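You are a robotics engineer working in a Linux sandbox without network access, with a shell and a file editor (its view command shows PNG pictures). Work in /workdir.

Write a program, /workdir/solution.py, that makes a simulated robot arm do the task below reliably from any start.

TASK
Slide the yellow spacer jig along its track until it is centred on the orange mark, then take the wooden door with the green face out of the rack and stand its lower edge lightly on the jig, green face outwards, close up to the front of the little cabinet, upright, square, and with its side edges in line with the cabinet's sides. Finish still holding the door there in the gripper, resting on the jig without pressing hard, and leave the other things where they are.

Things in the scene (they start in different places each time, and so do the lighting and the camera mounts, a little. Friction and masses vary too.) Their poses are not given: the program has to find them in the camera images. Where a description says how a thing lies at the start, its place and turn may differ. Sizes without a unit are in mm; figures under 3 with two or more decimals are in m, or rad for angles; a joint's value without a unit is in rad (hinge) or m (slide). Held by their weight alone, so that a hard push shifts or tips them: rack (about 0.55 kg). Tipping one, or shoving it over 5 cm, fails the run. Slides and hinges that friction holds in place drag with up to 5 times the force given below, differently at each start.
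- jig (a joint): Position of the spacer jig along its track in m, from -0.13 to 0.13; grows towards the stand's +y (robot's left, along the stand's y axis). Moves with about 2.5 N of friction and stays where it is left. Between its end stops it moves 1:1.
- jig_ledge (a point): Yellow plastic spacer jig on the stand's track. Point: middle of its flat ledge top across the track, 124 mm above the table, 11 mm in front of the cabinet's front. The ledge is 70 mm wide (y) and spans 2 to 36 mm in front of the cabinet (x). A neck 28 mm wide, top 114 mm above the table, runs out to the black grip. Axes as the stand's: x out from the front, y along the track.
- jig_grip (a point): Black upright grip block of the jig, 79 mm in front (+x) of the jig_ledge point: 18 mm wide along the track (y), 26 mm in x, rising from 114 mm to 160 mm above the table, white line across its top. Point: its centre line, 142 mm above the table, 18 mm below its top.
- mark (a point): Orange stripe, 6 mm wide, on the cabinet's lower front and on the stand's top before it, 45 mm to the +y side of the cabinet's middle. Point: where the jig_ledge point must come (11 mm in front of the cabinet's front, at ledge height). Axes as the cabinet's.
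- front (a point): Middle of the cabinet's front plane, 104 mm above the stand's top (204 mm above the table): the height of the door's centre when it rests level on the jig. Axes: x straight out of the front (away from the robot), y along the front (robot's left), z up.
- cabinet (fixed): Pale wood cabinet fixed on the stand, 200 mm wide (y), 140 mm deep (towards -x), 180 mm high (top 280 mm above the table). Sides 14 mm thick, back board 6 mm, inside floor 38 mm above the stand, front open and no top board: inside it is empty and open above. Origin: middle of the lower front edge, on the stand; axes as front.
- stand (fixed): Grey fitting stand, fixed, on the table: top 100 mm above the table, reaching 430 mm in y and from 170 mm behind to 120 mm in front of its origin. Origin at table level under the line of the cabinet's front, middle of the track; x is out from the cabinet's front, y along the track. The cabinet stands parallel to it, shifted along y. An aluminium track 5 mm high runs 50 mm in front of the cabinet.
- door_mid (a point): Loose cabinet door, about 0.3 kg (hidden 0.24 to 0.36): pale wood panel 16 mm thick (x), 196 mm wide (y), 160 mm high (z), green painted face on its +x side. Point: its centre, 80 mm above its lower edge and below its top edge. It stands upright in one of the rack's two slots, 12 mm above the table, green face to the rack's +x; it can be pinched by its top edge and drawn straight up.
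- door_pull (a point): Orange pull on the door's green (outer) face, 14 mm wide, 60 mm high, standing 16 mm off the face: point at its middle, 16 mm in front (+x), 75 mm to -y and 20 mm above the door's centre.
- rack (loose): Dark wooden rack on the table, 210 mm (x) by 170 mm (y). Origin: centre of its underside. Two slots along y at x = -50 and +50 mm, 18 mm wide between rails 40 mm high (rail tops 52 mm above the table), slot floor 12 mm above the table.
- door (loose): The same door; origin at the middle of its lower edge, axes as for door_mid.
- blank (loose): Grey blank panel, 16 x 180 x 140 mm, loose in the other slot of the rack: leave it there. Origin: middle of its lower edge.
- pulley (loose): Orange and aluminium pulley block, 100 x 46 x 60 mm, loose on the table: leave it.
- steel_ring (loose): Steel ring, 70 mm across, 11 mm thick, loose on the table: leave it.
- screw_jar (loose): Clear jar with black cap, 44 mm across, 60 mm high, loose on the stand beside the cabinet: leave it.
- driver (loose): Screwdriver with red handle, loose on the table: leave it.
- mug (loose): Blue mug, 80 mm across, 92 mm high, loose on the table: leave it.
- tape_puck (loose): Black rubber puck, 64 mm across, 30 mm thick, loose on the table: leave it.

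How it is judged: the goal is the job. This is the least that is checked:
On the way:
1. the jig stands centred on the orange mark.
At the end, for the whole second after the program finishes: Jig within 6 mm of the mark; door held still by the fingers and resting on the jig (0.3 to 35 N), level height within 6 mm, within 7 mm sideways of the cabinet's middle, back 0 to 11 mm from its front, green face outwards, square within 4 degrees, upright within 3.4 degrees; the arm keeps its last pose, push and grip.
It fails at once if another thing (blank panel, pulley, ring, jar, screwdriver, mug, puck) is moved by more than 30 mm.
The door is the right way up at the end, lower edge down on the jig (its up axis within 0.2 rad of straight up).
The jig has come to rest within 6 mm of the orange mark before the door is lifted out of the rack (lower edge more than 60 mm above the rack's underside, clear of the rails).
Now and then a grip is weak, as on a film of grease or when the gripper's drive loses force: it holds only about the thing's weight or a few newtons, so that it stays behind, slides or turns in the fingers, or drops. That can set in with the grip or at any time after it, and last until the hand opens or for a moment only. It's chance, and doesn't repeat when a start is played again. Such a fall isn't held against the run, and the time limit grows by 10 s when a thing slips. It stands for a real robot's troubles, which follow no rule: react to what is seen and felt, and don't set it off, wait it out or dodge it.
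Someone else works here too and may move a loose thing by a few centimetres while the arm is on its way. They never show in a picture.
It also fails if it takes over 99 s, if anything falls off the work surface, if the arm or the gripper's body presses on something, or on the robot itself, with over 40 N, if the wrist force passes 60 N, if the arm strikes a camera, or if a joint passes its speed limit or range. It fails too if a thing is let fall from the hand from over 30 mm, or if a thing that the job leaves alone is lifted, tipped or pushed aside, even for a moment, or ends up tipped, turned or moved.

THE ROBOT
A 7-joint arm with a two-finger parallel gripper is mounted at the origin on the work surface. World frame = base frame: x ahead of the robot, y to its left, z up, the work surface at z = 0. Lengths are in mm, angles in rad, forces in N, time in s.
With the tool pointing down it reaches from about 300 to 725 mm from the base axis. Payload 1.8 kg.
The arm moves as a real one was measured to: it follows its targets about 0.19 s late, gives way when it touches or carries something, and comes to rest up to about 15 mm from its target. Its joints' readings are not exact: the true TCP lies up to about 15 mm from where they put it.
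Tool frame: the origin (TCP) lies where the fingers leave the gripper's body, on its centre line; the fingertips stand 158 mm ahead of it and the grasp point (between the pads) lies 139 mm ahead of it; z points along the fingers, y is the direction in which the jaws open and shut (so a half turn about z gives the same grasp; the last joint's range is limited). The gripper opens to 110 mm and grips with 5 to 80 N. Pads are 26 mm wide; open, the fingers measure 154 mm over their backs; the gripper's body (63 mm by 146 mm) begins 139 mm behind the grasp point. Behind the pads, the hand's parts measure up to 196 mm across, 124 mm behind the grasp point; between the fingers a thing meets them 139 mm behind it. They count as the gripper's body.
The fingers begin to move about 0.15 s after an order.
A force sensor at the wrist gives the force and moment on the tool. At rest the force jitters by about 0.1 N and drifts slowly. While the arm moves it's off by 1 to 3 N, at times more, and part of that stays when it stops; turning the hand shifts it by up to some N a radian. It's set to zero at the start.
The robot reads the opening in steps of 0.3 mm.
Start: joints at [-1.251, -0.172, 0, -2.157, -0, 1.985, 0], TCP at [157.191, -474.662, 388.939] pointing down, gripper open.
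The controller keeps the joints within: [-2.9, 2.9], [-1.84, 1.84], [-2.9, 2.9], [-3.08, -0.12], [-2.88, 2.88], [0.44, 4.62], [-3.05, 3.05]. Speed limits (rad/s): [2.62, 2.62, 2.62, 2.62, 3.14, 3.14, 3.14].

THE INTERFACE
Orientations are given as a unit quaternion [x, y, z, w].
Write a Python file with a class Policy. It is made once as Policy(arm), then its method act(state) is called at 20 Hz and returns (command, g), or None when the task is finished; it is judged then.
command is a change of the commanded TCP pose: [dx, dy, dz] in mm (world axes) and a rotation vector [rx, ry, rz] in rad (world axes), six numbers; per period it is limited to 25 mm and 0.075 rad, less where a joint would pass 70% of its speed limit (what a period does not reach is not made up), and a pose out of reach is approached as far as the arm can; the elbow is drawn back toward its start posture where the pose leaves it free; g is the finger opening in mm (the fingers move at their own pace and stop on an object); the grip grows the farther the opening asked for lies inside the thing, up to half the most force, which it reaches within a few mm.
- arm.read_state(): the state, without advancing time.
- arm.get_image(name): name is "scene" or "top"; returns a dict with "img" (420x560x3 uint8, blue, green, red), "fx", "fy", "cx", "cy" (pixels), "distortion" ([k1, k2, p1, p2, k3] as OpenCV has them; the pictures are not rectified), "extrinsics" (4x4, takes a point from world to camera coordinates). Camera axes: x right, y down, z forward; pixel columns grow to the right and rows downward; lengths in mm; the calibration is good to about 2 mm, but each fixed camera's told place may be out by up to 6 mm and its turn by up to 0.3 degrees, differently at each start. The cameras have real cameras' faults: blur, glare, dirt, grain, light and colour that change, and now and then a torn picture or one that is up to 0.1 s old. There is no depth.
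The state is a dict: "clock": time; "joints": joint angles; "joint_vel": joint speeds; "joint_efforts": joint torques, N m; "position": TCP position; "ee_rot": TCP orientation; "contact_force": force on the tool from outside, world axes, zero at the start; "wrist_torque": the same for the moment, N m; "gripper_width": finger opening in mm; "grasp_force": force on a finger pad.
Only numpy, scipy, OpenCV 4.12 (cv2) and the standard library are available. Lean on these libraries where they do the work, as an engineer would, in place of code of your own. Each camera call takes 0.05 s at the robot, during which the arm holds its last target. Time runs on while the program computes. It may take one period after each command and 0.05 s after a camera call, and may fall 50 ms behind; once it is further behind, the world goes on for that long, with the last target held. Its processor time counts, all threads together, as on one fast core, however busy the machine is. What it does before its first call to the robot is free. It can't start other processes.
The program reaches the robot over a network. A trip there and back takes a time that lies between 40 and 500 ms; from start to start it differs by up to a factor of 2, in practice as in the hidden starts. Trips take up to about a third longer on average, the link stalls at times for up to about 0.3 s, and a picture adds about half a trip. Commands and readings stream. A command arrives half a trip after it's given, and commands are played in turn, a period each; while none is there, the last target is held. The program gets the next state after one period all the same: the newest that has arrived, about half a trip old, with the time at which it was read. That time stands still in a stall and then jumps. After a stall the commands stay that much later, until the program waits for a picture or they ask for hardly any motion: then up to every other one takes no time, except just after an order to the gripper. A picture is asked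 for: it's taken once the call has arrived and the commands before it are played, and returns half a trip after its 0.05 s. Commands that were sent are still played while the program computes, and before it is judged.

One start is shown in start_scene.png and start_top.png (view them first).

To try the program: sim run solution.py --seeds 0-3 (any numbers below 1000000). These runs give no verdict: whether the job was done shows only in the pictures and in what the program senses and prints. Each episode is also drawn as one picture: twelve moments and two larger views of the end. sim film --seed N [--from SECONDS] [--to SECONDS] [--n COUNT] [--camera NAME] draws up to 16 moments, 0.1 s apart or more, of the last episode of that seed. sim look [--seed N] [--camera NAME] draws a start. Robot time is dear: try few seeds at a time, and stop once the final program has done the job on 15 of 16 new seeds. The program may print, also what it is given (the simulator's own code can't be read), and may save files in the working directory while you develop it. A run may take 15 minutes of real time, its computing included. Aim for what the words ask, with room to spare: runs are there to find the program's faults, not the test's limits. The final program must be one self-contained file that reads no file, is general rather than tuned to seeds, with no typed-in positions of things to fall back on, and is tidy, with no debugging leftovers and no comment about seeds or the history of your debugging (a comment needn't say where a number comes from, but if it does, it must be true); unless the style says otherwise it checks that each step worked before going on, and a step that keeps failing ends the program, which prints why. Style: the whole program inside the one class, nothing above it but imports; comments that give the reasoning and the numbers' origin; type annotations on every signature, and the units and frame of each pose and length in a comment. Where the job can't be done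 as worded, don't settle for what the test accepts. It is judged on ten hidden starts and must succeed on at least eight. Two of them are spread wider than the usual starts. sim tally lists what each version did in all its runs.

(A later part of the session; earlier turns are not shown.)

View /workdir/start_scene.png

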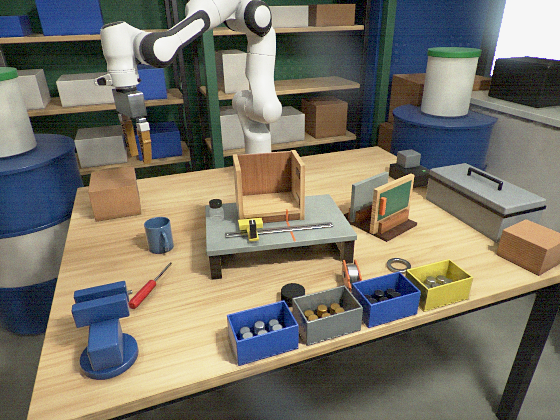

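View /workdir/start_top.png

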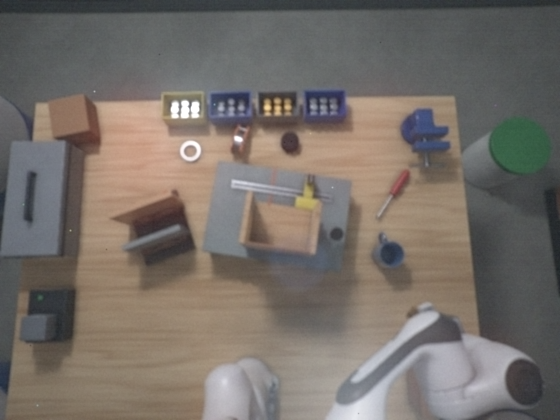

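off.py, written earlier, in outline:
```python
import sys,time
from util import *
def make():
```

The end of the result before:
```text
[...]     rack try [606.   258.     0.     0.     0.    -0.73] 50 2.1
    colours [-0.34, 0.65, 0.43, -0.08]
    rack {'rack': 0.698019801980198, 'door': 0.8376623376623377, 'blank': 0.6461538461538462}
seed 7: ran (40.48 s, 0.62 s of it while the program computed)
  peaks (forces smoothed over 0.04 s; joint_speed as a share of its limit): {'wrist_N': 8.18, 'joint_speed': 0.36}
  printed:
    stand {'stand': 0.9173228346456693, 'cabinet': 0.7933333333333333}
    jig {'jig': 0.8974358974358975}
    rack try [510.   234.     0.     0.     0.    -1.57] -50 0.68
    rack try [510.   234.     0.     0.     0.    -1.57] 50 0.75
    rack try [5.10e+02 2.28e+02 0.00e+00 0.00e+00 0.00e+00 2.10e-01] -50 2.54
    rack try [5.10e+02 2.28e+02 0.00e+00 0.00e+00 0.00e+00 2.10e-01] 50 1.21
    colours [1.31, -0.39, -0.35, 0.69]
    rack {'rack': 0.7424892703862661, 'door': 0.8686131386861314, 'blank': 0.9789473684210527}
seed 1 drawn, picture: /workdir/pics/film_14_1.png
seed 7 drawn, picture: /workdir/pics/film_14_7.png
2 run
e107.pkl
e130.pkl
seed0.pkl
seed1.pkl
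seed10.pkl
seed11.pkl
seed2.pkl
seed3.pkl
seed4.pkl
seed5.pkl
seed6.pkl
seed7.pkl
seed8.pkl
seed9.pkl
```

```bash
cd /workdir; cat > an1.py <<'E'
from off import *
from scipy.spatial.transform import Rotation as R
o=[]
for f in ('e130','e107'):
    log,pics,pose=pickle.load(open(f'data/{f}.pkl','rb'))
    print(f)
    for i,l in enumerate(log):
        if (i%6==0 and f=='e130') or i%20==0: print(i,'%.2f'%l['clock'],l['cmd'].round(1),(l['position']-l['cmd']).round(1),np.degrees((R.from_quat(l['ee_rot'])*R.from_quat(l['cq']).inv()).as_rotvec()).round(1),l['contact_force'].round(1),round(l['gripper_width'],1))
    P=make(); P.pose=pose; row=[];row2=[]
    for p in pics[1:]:
        st=p['state']; P.pose['tcp']=np.r_[st['position'],R.from_quat(st['ee_rot']).as_rotvec()]; P._shape_hand(st['gripper_width'])
        row.append(overlay(P,P._prepare('scene',p['scene']),['hand'],k=5,size=(76,110)))
        row2.append(overlay(P,P._prepare('top',p['top']),['hand'],k=2,size=(190,150)))
    o+=[np.hstack(row),np.hstack(row2)]
cv2.imwrite('pics/z.png',np.vstack(o))
E
python3 an1.py; python3 -c "import matplotlib"
```

View /workdir/pics/z.png

```text
e130
0 0.00 [ 157.3 -474.9  388.4] [0. 0. 0.] [0. 0. 0.] [0. 0. 0.] 110.4
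6 1.68 [ 157.3 -474.9  423.7] [  0.   -0.  -35.3] [0. 0. 0.] [-0.1  0.  -0.2] 110.4
12 1.98 [ 157.3 -474.9  482.6] [  0.1  -0.4 -92.7] [0. 0. 0.] [-0.   0.3 -1. ] 110.2
18 2.27 [ 159.4 -473.5  500. ] [ -1.5  -3.4 -69.7] [-0.  -0.  -0.4] [1.2 0.4 0.2] 109.9
20 2.37 [ 165.6 -469.4  500. ] [ -7.8  -7.  -49.8] [-0.2 -0.1 -1.5] [0.7 0.4 0.4] 109.9
24 2.58 [ 188.8 -454.3  500. ] [-31.6 -20.4 -11.7] [-0.7 -0.3 -5.6] [0.2 1.  1. ] 109.9
30 2.86 [ 245.2 -417.6  500. ] [-83.4 -54.4  -2.1] [ -0.6  -0.2 -14.9] [-0.7  0.  -0.5] 63.1
36 3.17 [ 319.  -369.6  500. ] [-117.7  -85.3   -2.7] [ -0.5   0.4 -22.1] [-0.5 -0.3  0.1] 60.1
40 3.36 [ 373.3 -334.3  500. ] [-134.4  -99.3   -2.3] [ -0.6   0.5 -25.4] [-1.8 -0.4 -0.4] 60.1
42 3.48 [ 400.8 -316.3  500. ] [-134.8  -99.5   -2. ] [ -0.6   0.5 -25.7] [ 0.4  0.1 -0.1] 60.1
48 3.77 [ 481.1 -264.1  500. ] [-141.2  -94.2   -2.8] [ -0.8   0.5 -26.5] [ 1.   1.2 -0.2] 60.1
54 4.08 [ 550.2 -219.2  500. ] [-136.1  -77.9   -2.6] [ -1.    0.2 -24.4] [ 0.3  1.8 -0. ] 60.1
60 4.38 [ 598.6 -187.6  500. ] [-107.7  -56.7   -3. ] [ -0.1  -0.8 -19.3] [1.6 1.3 1.7] 60.1
66 4.67 [ 616.9 -175.7  500. ] [-63.3 -28.3  -3.9] [  0.1  -1.  -11.3] [ 1.7  1.1 -0.7] 60.1
72 4.97 [ 616.9 -175.7  469.3] [-19.1  -1.7  26.2] [ 0.3 -0.8 -3.6] [0.7 1.2 0.3] 60.1
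78 5.25 [ 616.9 -175.7  408. ] [-2.3  4.5 85.3] [ 0.6 -0.7 -1.2] [0.9 2.5 0. ] 60.1
80 5.38 [ 616.9 -175.7  388.7] [-1.7  2.4 98.7] [ 0.6 -0.1 -1.1] [0.1 1.8 0.2] 60.1
84 5.53 [ 616.9 -175.7  362. ] [  0.4  -0.  107.5] [ 0.5  0.2 -1. ] [1.  1.7 1.7] 60.1
90 5.87 [ 616.9 -175.7  358. ] [ 4.1 -0.7 38.4] [ 0.3  0.7 -0.9] [ 1.   2.  -0.5] 60.1
96 6.16 [ 616.9 -175.7  358. ] [ 1.6 -0.7 -1.6] [ 0.2  1.1 -0.8] [ 0.6  2.2 -1.3] 60.1
100 6.38 [ 616.9 -175.7  358. ] [ 1.8 -1.2 -4.1] [-0.1  1.  -0.8] [ 0.1  2.3 -0.1] 60.1
102 6.47 [ 616.9 -175.7  358. ] [ 2.  -1.4 -4.2] [-0.2  1.  -0.8] [ 0.4  2.2 -0.2] 60.1
108 6.76 [ 616.9 -175.7  358. ] [ 2.2 -1.6 -4.8] [-0.4  1.1 -0.7] [0.5 2.2 0.1] 60.1
114 7.08 [ 616.9 -175.7  358. ] [ 2.3 -1.7 -5.2] [-0.4  1.1 -0.7] [0.6 2.2 0.2] 60.1
120 8.51 [ 619.9 -175.7  358. ] [-0.8 -1.7 -5.1] [-0.5  1.1 -0.7] [0.6 2.  0.2] 60.1
126 8.80 [ 619.9 -175.7  358. ] [-0.8 -1.7 -5.1] [-0.5  1.1 -0.7] [ 0.4  2.1 -0. ] 60.1
132 9.09 [ 619.9 -175.7  358. ] [-0.4 -1.  -5.2] [-0.5  1.1 -0.7] [0.5 2.  0. ] 60.1
138 9.40 [ 619.9 -175.7  358. ] [-0.4 -1.  -5.4] [-0.5  1.1 -0.7] [ 0.6  2.  -0. ] 60.1
140 9.50 [ 619.9 -175.7  358. ] [-0.4 -1.1 -5.5] [-0.5  1.1 -0.7] [0.6 2.1 0. ] 60.1
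144 9.71 [ 619.9 -175.7  358. ] [-0.4 -1.1 -5.6] [-0.5  1.1 -0.7] [0.6 2.1 0.1] 60.1
150 9.96 [ 619.9 -175.7  358. ] [-0.3 -1.1 -5.7] [-0.5  1.1 -0.7] [0.4 2.  0.3] 60.1
156 10.31 [ 619.9 -172.7  358. ] [-0.3 -4.1 -5.8] [-0.5  1.1 -0.7] [0.4 2.  0.1] 60.1
160 10.49 [ 619.9 -172.7  358. ] [-0.3 -4.1 -5.8] [-0.5  1.1 -0.7] [0.4 1.9 0.1] 60.1
162 10.60 [ 619.9 -172.7  358. ] [-0.1 -3.4 -5.9] [-0.5  1.1 -0.7] [ 0.9  1.8 -0. ] 60.1
168 10.90 [ 619.9 -172.7  358. ] [ 0.6 -1.  -5.9] [-0.5  1.1 -0.6] [0.7 2.  0.2] 60.1
174 11.18 [ 619.9 -172.7  358. ] [ 0.5 -1.4 -6. ] [-0.5  1.1 -0.7] [ 0.7  1.9 -0.1] 60.1
180 11.51 [ 619.9 -172.7  358. ] [ 0.5 -1.4 -5.9] [-0.5  1.1 -0.7] [ 0.8  1.8 -0.1] 60.1
186 11.76 [ 619.9 -172.7  359.5] [ 0.5 -1.3 -7.4] [-0.5  1.1 -0.7] [0.8 1.9 0. ] 60.1
192 12.10 [ 619.9 -172.7  361. ] [ 0.5 -1.3 -8.9] [-0.5  1.1 -0.7] [ 0.7  1.9 -0.2] 60.1
198 12.38 [ 619.9 -172.7  361. ] [ 0.4 -1.4 -7.8] [-0.6  1.  -0.7] [ 0.6  1.7 -0.2] 60.1
200 12.51 [ 619.9 -172.7  361. ] [ 0.4 -1.3 -6.6] [-0.6  0.9 -0.7] [0.4 2.  0.5] 60.1
204 12.70 [ 619.9 -172.7  361. ] [ 0.4 -1.3 -6.1] [-0.6  0.9 -0.7] [0.4 2.  0.3] 60.1
210 13.01 [ 619.9 -172.7  361. ] [ 0.4 -1.3 -6.1] [-0.6  0.9 -0.7] [0.4 1.9 0.1] 60.1
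216 13.31 [ 619.9 -172.7  361. ] [ 0.4 -1.3 -6.1] [-0.6  0.9 -0.7] [0.6 2.  0.2] 60.1
220 13.51 [ 616.9 -175.7  358. ] [ 3.4  1.7 -3.1] [-0.6  0.9 -0.8] [0.4 2.1 0.3] 60.1
222 13.61 [ 613.9 -178.7  355. ] [ 6.4  4.7 -0.1] [-0.6  0.9 -0.7] [0.6 2.  0.1] 60.1
228 13.89 [ 613.9 -178.7  355. ] [ 6.3  4.5 -0.1] [-0.6  0.9 -0.7] [ 0.7  2.1 -0.1] 60.1
234 14.19 [ 613.9 -178.7  355. ] [ 3.8 -1.5 -2.1] [-0.7  1.1 -0.7] [0.9 1.6 0.5] 60.1
240 14.50 [ 613.9 -178.7  355. ] [ 3.4 -2.  -2.8] [-0.6  1.1 -0.7] [ 0.5  2.2 -0.2] 60.1
246 14.81 [ 613.9 -178.7  355. ] [ 3.4 -2.  -2.8] [-0.6  1.1 -0.7] [ 0.6  2.1 -0.2] 60.1
252 15.10 [ 613.9 -178.7  355. ] [ 3.4 -1.9 -2.8] [-0.6  1.1 -0.7] [0.6 1.9 0. ] 60.1
258 15.40 [ 611.4 -158.9  355. ] [  5.9 -21.8  -2.8] [-0.6  1.1 -0.7] [ 0.7  2.1 -0. ] 60.1
260 15.51 [ 609.8 -146.4  355. ] [  7.5 -34.2  -2.8] [-0.6  1.1 -0.7] [0.5 2.2 0.1] 60.1
264 15.71 [ 606.4 -119.2  355. ] [ 11.1 -60.3  -3.1] [-0.6  1.1 -0.6] [ 0.1  1.5 -0.2] 31.0
270 15.99 [602.7 -89.5 355. ] [ 14.5 -69.9  -4.4] [-0.4  1.1  0.6] [ 0.5  0.9 -0.2] 0.5
276 16.31 [602.4 -86.9 347.5] [ 11.2 -28.    3.9] [-0.3  1.1  1. ] [ 0.9  3.1 -0.1] 0.5
280 16.49 [602.4 -86.9 329.7] [ 8.  -8.  22.3] [-0.2  1.1  1. ] [ 0.1  2.6 -0.2] 0.5
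282 16.60 [602.4 -86.9 319. ] [ 6.4 -2.5 33.1] [-0.3  1.1  1. ] [ 0.4  2.7 -0.1] 0.5
288 16.89 [602.4 -86.9 290.5] [ 4.1 -1.2 53. ] [-0.3  0.9  0.9] [1.1 2.  0.4] 0.5
294 17.21 [602.4 -86.9 283. ] [ 0. -1. 32.] [-0.2  0.8  0.9] [ 0.1  2.6 -0.6] 0.5
300 17.51 [602.4 -86.9 283. ] [-0.7 -1.6  4.1] [-0.1  0.9  0.9] [ 0.7  1.9 -1.1] 0.5
306 17.80 [602.4 -86.9 283. ] [-0.5 -2.  -1.1] [-0.1  0.9  0.8] [ 0.3  2.2 -0.1] 0.5
312 18.07 [602.4 -86.9 283. ] [-0.3 -2.  -1. ] [-0.2  0.9  0.8] [0.6 2.3 0.3] 0.5
318 18.40 [602.4 -86.9 283. ] [-0.3 -2.  -1. ] [-0.2  0.9  0.8] [ 0.7  2.1 -0. ] 0.5
320 18.51 [602.4 -86.9 283. ] [-0.3 -2.1 -1.1] [-0.2  0.9  0.8] [0.4 2.  0.1] 0.5
324 19.77 [602.4 -86.9 282.2] [-0.3 -2.2 -0.3] [-0.3  0.9  0.8] [ 0.4  2.  -0.1] 0.5
330 20.02 [602.4 -86.9 279.8] [-0.3 -2.2  2.1] [-0.3  0.9  0.8] [0.5 2.  0.1] 0.5
336 20.36 [602.4 -86.9 277.4] [-0.2 -2.2  4.6] [-0.3  0.9  0.8] [0.2 2.1 0. ] 0.5
340 20.56 [602.4 -86.9 275.8] [-0.4 -2.2  5.4] [-0.4  0.8  0.8] [ 0.4  1.7 -0. ] 0.5
342 20.67 [602.4 -86.9 275. ] [-0.6 -2.2  5.6] [-0.4  0.8  0.8] [0.5 1.9 0. ] 0.5
348 20.95 [602.4 -86.9 272.6] [-0.9 -2.2  5.9] [-0.4  0.8  0.8] [ 0.4  1.6 -0.1] 0.5
354 21.26 [602.4 -86.9 270.2] [-0.9 -2.2  5.8] [-0.4  0.8  0.8] [ 0.6  2.  -0.1] 0.5
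360 21.57 [602.4 -86.9 267.8] [-0.9 -2.2  5.7] [-0.4  0.8  0.8] [0.4 1.8 0.2] 0.5
366 21.87 [602.4 -86.9 265.4] [-0.9 -2.2  5.8] [-0.4  0.8  0.8] [0.4 1.8 0.4] 0.5
372 22.14 [602.4 -86.9 263. ] [-0.9 -2.2  6. ] [-0.4  0.8  0.8] [ 0.7  2.2 -0.1] 0.5
378 22.45 [602.4 -86.9 260.6] [-0.9 -2.2  5.9] [-0.4  0.8  0.8] [0.6 1.9 0.1] 0.5
380 22.57 [602.4 -86.9 259.8] [-0.9 -2.2  5.8] [-0.4  0.8  0.8] [0.6 2.2 0.1] 0.5
384 22.76 [602.4 -86.9 258.2] [-0.9 -2.2  5.9] [-0.4  0.8  0.9] [0.6 1.9 0.4] 0.5
390 23.06 [602.4 -86.9 255.8] [-0.8 -2.2  6.2] [-0.4  0.8  0.9] [0.  2.3 1.7] 0.5
396 23.36 [602.4 -86.9 253.4] [-0.8 -2.2  8.5] [-0.5  0.8  0.8] [-0.2  2.5  2.6] 0.5
400 23.57 [602.4 -86.9 251.8] [-0.9 -2.2 10. ] [-0.5  0.8  0.8] [-0.7  2.4  3.6] 0.5
402 23.65 [602.4 -86.9 251. ] [-0.9 -2.2 10.7] [-0.5  0.8  0.8] [-0.9  2.3  4.1] 0.5
408 23.96 [602.4 -86.9 249.4] [-0.9 -2.2 12.2] [-0.5  0.8  0.8] [-0.9  2.4  5.5] 0.5
414 24.27 [602.4 -86.9 249.4] [-0.9 -2.2 12. ] [-0.5  0.8  0.8] [-1.7  2.4  7.2] 0.5
420 24.57 [602.4 -86.9 249.4] [-0.9 -2.2 12. ] [-0.5  0.8  0.8] [-1.7  2.4  7.5] 0.5
426 24.86 [602.4 -86.9 249.4] [-0.9 -2.2 12. ] [-0.5  0.8  0.8] [-1.6  2.3  7.6] 0.5
432 25.13 [602.4 -86.9 249.4] [-0.9 -2.2 12. ] [-0.5  0.8  0.8] [-1.8  2.6  7.5] 0.5
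438 26.53 [602.4 -86.9 252.6] [-0.9 -2.2  8.8] [-0.5  0.8  0.8] [-1.8  2.3  7.5] 0.5
440 26.63 [602.4 -86.9 261.6] [-0.9 -2.2 -0.2] [-0.5  0.8  0.8] [-1.8  2.5  7.5] 0.5
444 26.80 [602.4 -86.9 293.4] [ -0.9  -2.2 -31.9] [-0.5  0.8  0.8] [-1.8  2.3  7.6] 0.5
450 27.12 [602.4 -86.9 362.2] [  0.2  -0.2 -99.7] [-0.3  0.5  0.8] [0.3 2.1 0.9] 56.3
456 27.43 [602.4 -86.9 435. ] [   2.5   -2.1 -154.5] [-0.4  0.1  0.7] [ 0.3  2.1 -2. ] 60.1
460 27.60 [602.4 -86.9 473.9] [   3.7   -2.6 -156.2] [-0.5 -0.1  0.6] [ 1.5  2.2 -0.6] 60.1
462 27.72 [602.4 -86.9 487.8] [   3.1   -2.8 -138.3] [-0.6 -0.3  0.6] [ 0.1  2.4 -0.3] 60.1
468 28.01 [602.6 -85.5 500. ] [ -0.6  -4.1 -74.8] [-0.7 -0.5  0.3] [1.2 1.5 0.8] 60.1
474 28.33 [605.3 -65.5 500. ] [ -5.9 -23.8 -15.7] [-0.8 -0.7 -2.5] [1.3 1.5 0.6] 60.1
480 28.63 [610.6 -27.2 500. ] [-12.  -60.4  -0.4] [-0.7 -0.7 -7.4] [0.2 1.3 0.1] 60.1
486 28.93 [617.6  23.  500. ] [-14.6 -92.3  -4. ] [ -0.6  -0.5 -12.2] [-0.1  1.4  0.4] 60.1
492 29.23 [625.2  78.5 500. ] [ -16.8 -105.9   -3.6] [ -0.3  -0.6 -14.9] [-0.6  2.1 -0.7] 60.1
498 29.52 [632.8 133.  500. ] [ -18.8 -110.4   -3.3] [  0.1  -0.6 -15.8] [ 0.2  2.1 -1. ] 60.1
500 29.62 [635.1 149.8 500. ] [ -19.1 -108.7   -3.4] [  0.3  -0.5 -15.7] [1.1 2.  0.1] 60.1
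504 29.83 [639.3 179.9 500. ] [-19.  -99.3  -3.4] [  0.7  -0.4 -14.6] [0.2 2.4 0.3] 60.1
510 30.13 [643.8 212.8 500. ] [-17.4 -77.9  -3.4] [  1.   -0.2 -11.8] [ 0.4  3.1 -0.5] 60.1
516 30.42 [645.5 225.3 500. ] [-13.4 -46.6  -3.4] [ 0.9 -0.1 -7.5] [ 0.6  2.9 -0.7] 60.1
520 30.62 [645.5 225.3 485.4] [ -9.5 -21.8  11.1] [ 0.9 -0.  -4.2] [0.2 2.4 0.7] 60.1
522 30.73 [645.5 225.3 469.8] [ -7.8 -12.7  26.7] [ 0.9  0.  -3. ] [-0.7  3.3  0.1] 60.1
528 31.00 [645.5 225.3 409.3] [-3.9  1.1 86.7] [ 1.1  0.1 -1.2] [-0.2  2.6  0.4] 60.1
534 31.33 [645.5 225.3 363.9] [  2.1   1.  108.5] [ 0.6  0.4 -1. ] [-0.6  2.7  1.2] 60.1
540 31.63 [645.5 225.3 360. ] [ 9.   3.7 46.5] [ 0.1  0.7 -0.9] [ 0.9  2.8 -1.3] 60.1
546 31.88 [645.5 225.3 360. ] [7.7 2.8 2.8] [-0.2  1.  -0.8] [-0.2  2.3 -0.8] 60.1
552 32.23 [645.5 225.3 360. ] [ 6.1  1.2 -6.4] [-0.5  0.8 -0.8] [-0.6  2.4 -0.2] 60.1
558 32.53 [645.5 225.3 360. ] [ 5.2  0.5 -3.1] [-0.7  0.5 -0.8] [-0.4  2.7  0. ] 60.1
560 32.62 [645.5 225.3 360. ] [ 5.1  0.4 -3.3] [-0.8  0.5 -0.8] [-0.4  2.7 -0. ] 60.1
564 32.82 [645.5 225.3 360. ] [ 5.   0.3 -3.8] [-0.8  0.6 -0.8] [-0.2  2.9  0.2] 60.1
570 34.27 [645.5 225.3 360.6] [ 5.1  0.2 -4.5] [-0.9  0.6  1.7] [-0.5  2.7  0.1] 60.1
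576 34.57 [645.5 225.3 363.1] [ 5.1  0.1 -7.1] [-0.8  0.7 13.3] [-0.6  2.8  0.2] 60.1
580 34.77 [645.5 225.3 365.6] [ 5.4 -0.9 -9.3] [-0.6  0.7 23.3] [-0.4  2.3 -0.2] 60.1
582 34.83 [645.5 225.3 367. ] [  5.5  -1.2 -10.5] [-0.5  0.8 28.6] [-0.4  2.3 -0.2] 60.1
588 35.17 [645.5 225.3 371.5] [  5.4  -1.3 -12.5] [-0.5  0.6 35.7] [ 0.   1.6 -0.1] 60.1
594 35.48 [645.5 225.3 375.7] [  5.2  -1.2 -13.2] [-0.6  0.3 36.1] [0.9 2.2 0.9] 60.1
600 35.77 [645.5 225.3 378.8] [  5.1  -1.4 -12.6] [-0.7 -0.  30.3] [ 0.8  1.9 -0. ] 60.1
606 36.08 [645.5 225.3 380. ] [  5.   -1.5 -10.6] [-0.7 -0.4 17.8] [ 0.8  1.3 -0.2] 60.1
612 36.37 [645.5 225.3 380. ] [ 4.2 -1.7 -8.4] [-0.7 -0.5  5.6] [0.6 0.1 0.3] 60.1
618 36.67 [645.5 225.3 380. ] [ 3.9 -1.8 -7.6] [-0.6 -0.5  1.3] [0.7 0.7 0.2] 60.1
620 36.77 [645.5 225.3 380. ] [ 3.9 -1.8 -7.6] [-0.6 -0.5  1. ] [ 0.8  0.7 -0.1] 60.1
624 36.94 [645.5 225.3 380. ] [ 3.9 -1.8 -7.6] [-0.6 -0.5  0.9] [0.4 0.8 0.1] 60.1
630 37.27 [645.5 225.3 380. ] [ 3.6 -0.8 -7.7] [-0.6 -0.5  0.8] [0.6 0.8 0.1] 60.1
636 37.52 [645.5 225.3 380. ] [ 3.3 -0.1 -7.8] [-0.4 -0.4  0.8] [ 0.8  0.8 -0.1] 60.1
e107
0 0.00 [ 157.3 -474.9  388.4] [0. 0. 0.] [0. 0. 0.] [0. 0. 0.] 110.4
20 2.52 [ 164.8 -470.3  500. ] [ -6.9  -6.4 -55.7] [-0.1 -0.1 -1.2] [ 0.6  0.  -0.3] 109.9
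40 3.52 [ 352.5 -356.3  500. ] [-121.7  -84.1   -2.6] [ -0.6   0.5 -20.9] [-0.5 -0.4  0.4] 60.1
60 4.51 [ 556.1 -232.6  500. ] [-102.5  -51.    -3.2] [ -0.5  -0.4 -16.8] [-0.8  0.7 -0.6] 60.1
80 5.52 [ 572.6 -222.5  388.7] [ -1.2   3.3 100.4] [ 0.7 -0.4 -1.1] [-1.   1.   1.7] 60.1
100 6.53 [ 572.6 -222.5  358. ] [ 1.7  0.4 -3.5] [ 0.8  0.8 -1. ] [-0.7  0.5 -0. ] 60.1
120 8.64 [ 575.6 -222.5  358. ] [-1.2 -1.1 -4.7] [-0.1  1.1 -0.8] [-0.6  0.6 -0. ] 60.1
140 9.62 [ 575.6 -222.5  358. ] [-0.8 -0.7 -4.9] [-0.3  1.1 -0.8] [-0.8  0.7  0. ] 60.1
160 10.63 [ 575.6 -219.5  358. ] [-0.8 -3.9 -5.2] [-0.5  1.2 -0.7] [-1.   0.3  0.2] 60.1
180 11.64 [ 575.6 -219.5  358. ] [ 0.2 -1.4 -5.3] [-0.5  1.2 -0.6] [-0.5  0.4  0.1] 60.1
200 12.63 [ 575.6 -219.5  361. ] [ 0.2 -1.4 -8.1] [-0.5  1.2 -0.7] [-0.5  0.5 -0.4] 60.1
220 13.62 [ 572.6 -222.5  358. ] [ 3.1  1.7 -3. ] [-0.6  1.  -0.7] [-0.6  0.5 -0.1] 60.1
240 14.65 [ 569.6 -225.5  355. ] [ 2.5 -2.3 -2. ] [-0.6  1.2 -0.7] [-0.8  0.4 -0.1] 60.1
260 15.63 [ 573.7 -193.   355. ] [ -1.6 -34.8  -2. ] [-0.6  1.2 -0.7] [-0.8  0.3 -0.2] 60.1
280 16.64 [ 581.4 -133.   329.7] [ 5.  -7.1 22.3] [-0.2  1.1  1. ] [-0.4  1.5  0.2] 0.5
300 17.63 [ 581.4 -133.   283. ] [-0.9 -1.7  4.6] [-0.   0.9  0.8] [-0.7  0.  -0.7] 0.5
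320 18.60 [ 581.4 -133.   283. ] [-0.5 -1.9 -1. ] [-0.2  0.9  0.8] [-0.9  0.4 -0.2] 0.5
340 20.71 [ 581.4 -133.   275.8] [-0.5 -2.1  5.8] [-0.3  0.9  0.8] [-1.2  0.2 -0.1] 0.5
360 21.74 [ 581.4 -133.   267.8] [-1.  -2.   6.1] [-0.3  0.9  0.8] [-0.8  0.3 -0.1] 0.5
380 22.76 [ 581.4 -133.   259.8] [-1. -2.  6.] [-0.4  0.9  0.9] [-0.6  0.4  0.1] 0.5
400 23.75 [ 581.4 -133.   251.8] [-1.  -2.   9.9] [-0.4  0.8  0.9] [-1.6  0.7  3.3] 0.5
420 24.76 [ 581.4 -133.   248.6] [-1.1 -2.  12.7] [-0.4  0.8  0.9] [-3.1  1.   7.8] 0.5
440 26.79 [ 581.4 -133.   251.8] [-1.1 -1.9  9.5] [-0.4  0.8  0.8] [-3.1  0.8  7.8] 0.5
460 27.82 [ 581.4 -133.   455.9] [   3.3   -3.2 -135.8] [-0.6 -0.   0.7] [-0.3  0.4  0.1] 60.1
480 28.81 [567.  -80.1 500. ] [ 10.8 -54.4  -1.1] [ -0.9  -0.8 -14.5] [-0.7  0.5  0.3] 60.1
500 29.80 [511.6 123.5 500. ] [  44.6 -124.5   -0.5] [ -0.8   0.4 -36.7] [-1.6 -0.1 -0.7] 60.1
520 30.80 [482.3 231.1 496.1] [ 11.7 -35.    3.1] [ -1.1   0.6 -11.7] [-1.4 -0.8 -0.1] 60.1
540 31.81 [482.3 231.1 360. ] [ 3.3  0.3 67.3] [-0.7  0.6 -0.9] [-1.9 -0.3 -0.6] 60.1
560 32.81 [482.3 231.1 360. ] [ 1.1  0.1 -2.4] [-0.4  1.  -0.7] [-1.6 -0.7 -0.2] 60.1
580 34.95 [482.3 231.1 364.3] [ 1.2 -0.  -6.7] [-0.1  1.1 18.7] [-1.8 -0.6  0.1] 60.1
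600 35.99 [482.3 231.1 377.9] [  1.7  -1.  -13.7] [ 0.1  0.4 33.1] [-1.9 -0.  -1.2] 60.1
620 36.98 [482.3 231.1 380. ] [ 3.  -0.1 -7.3] [ 0.2 -0.2  1.2] [-0.9  0.5 -0.1] 60.1
Traceback (most recent call last):
  File "<string>", line 1, in <module>
    import matplotlib
ModuleNotFoundError: No module named 'matplotlib'
```

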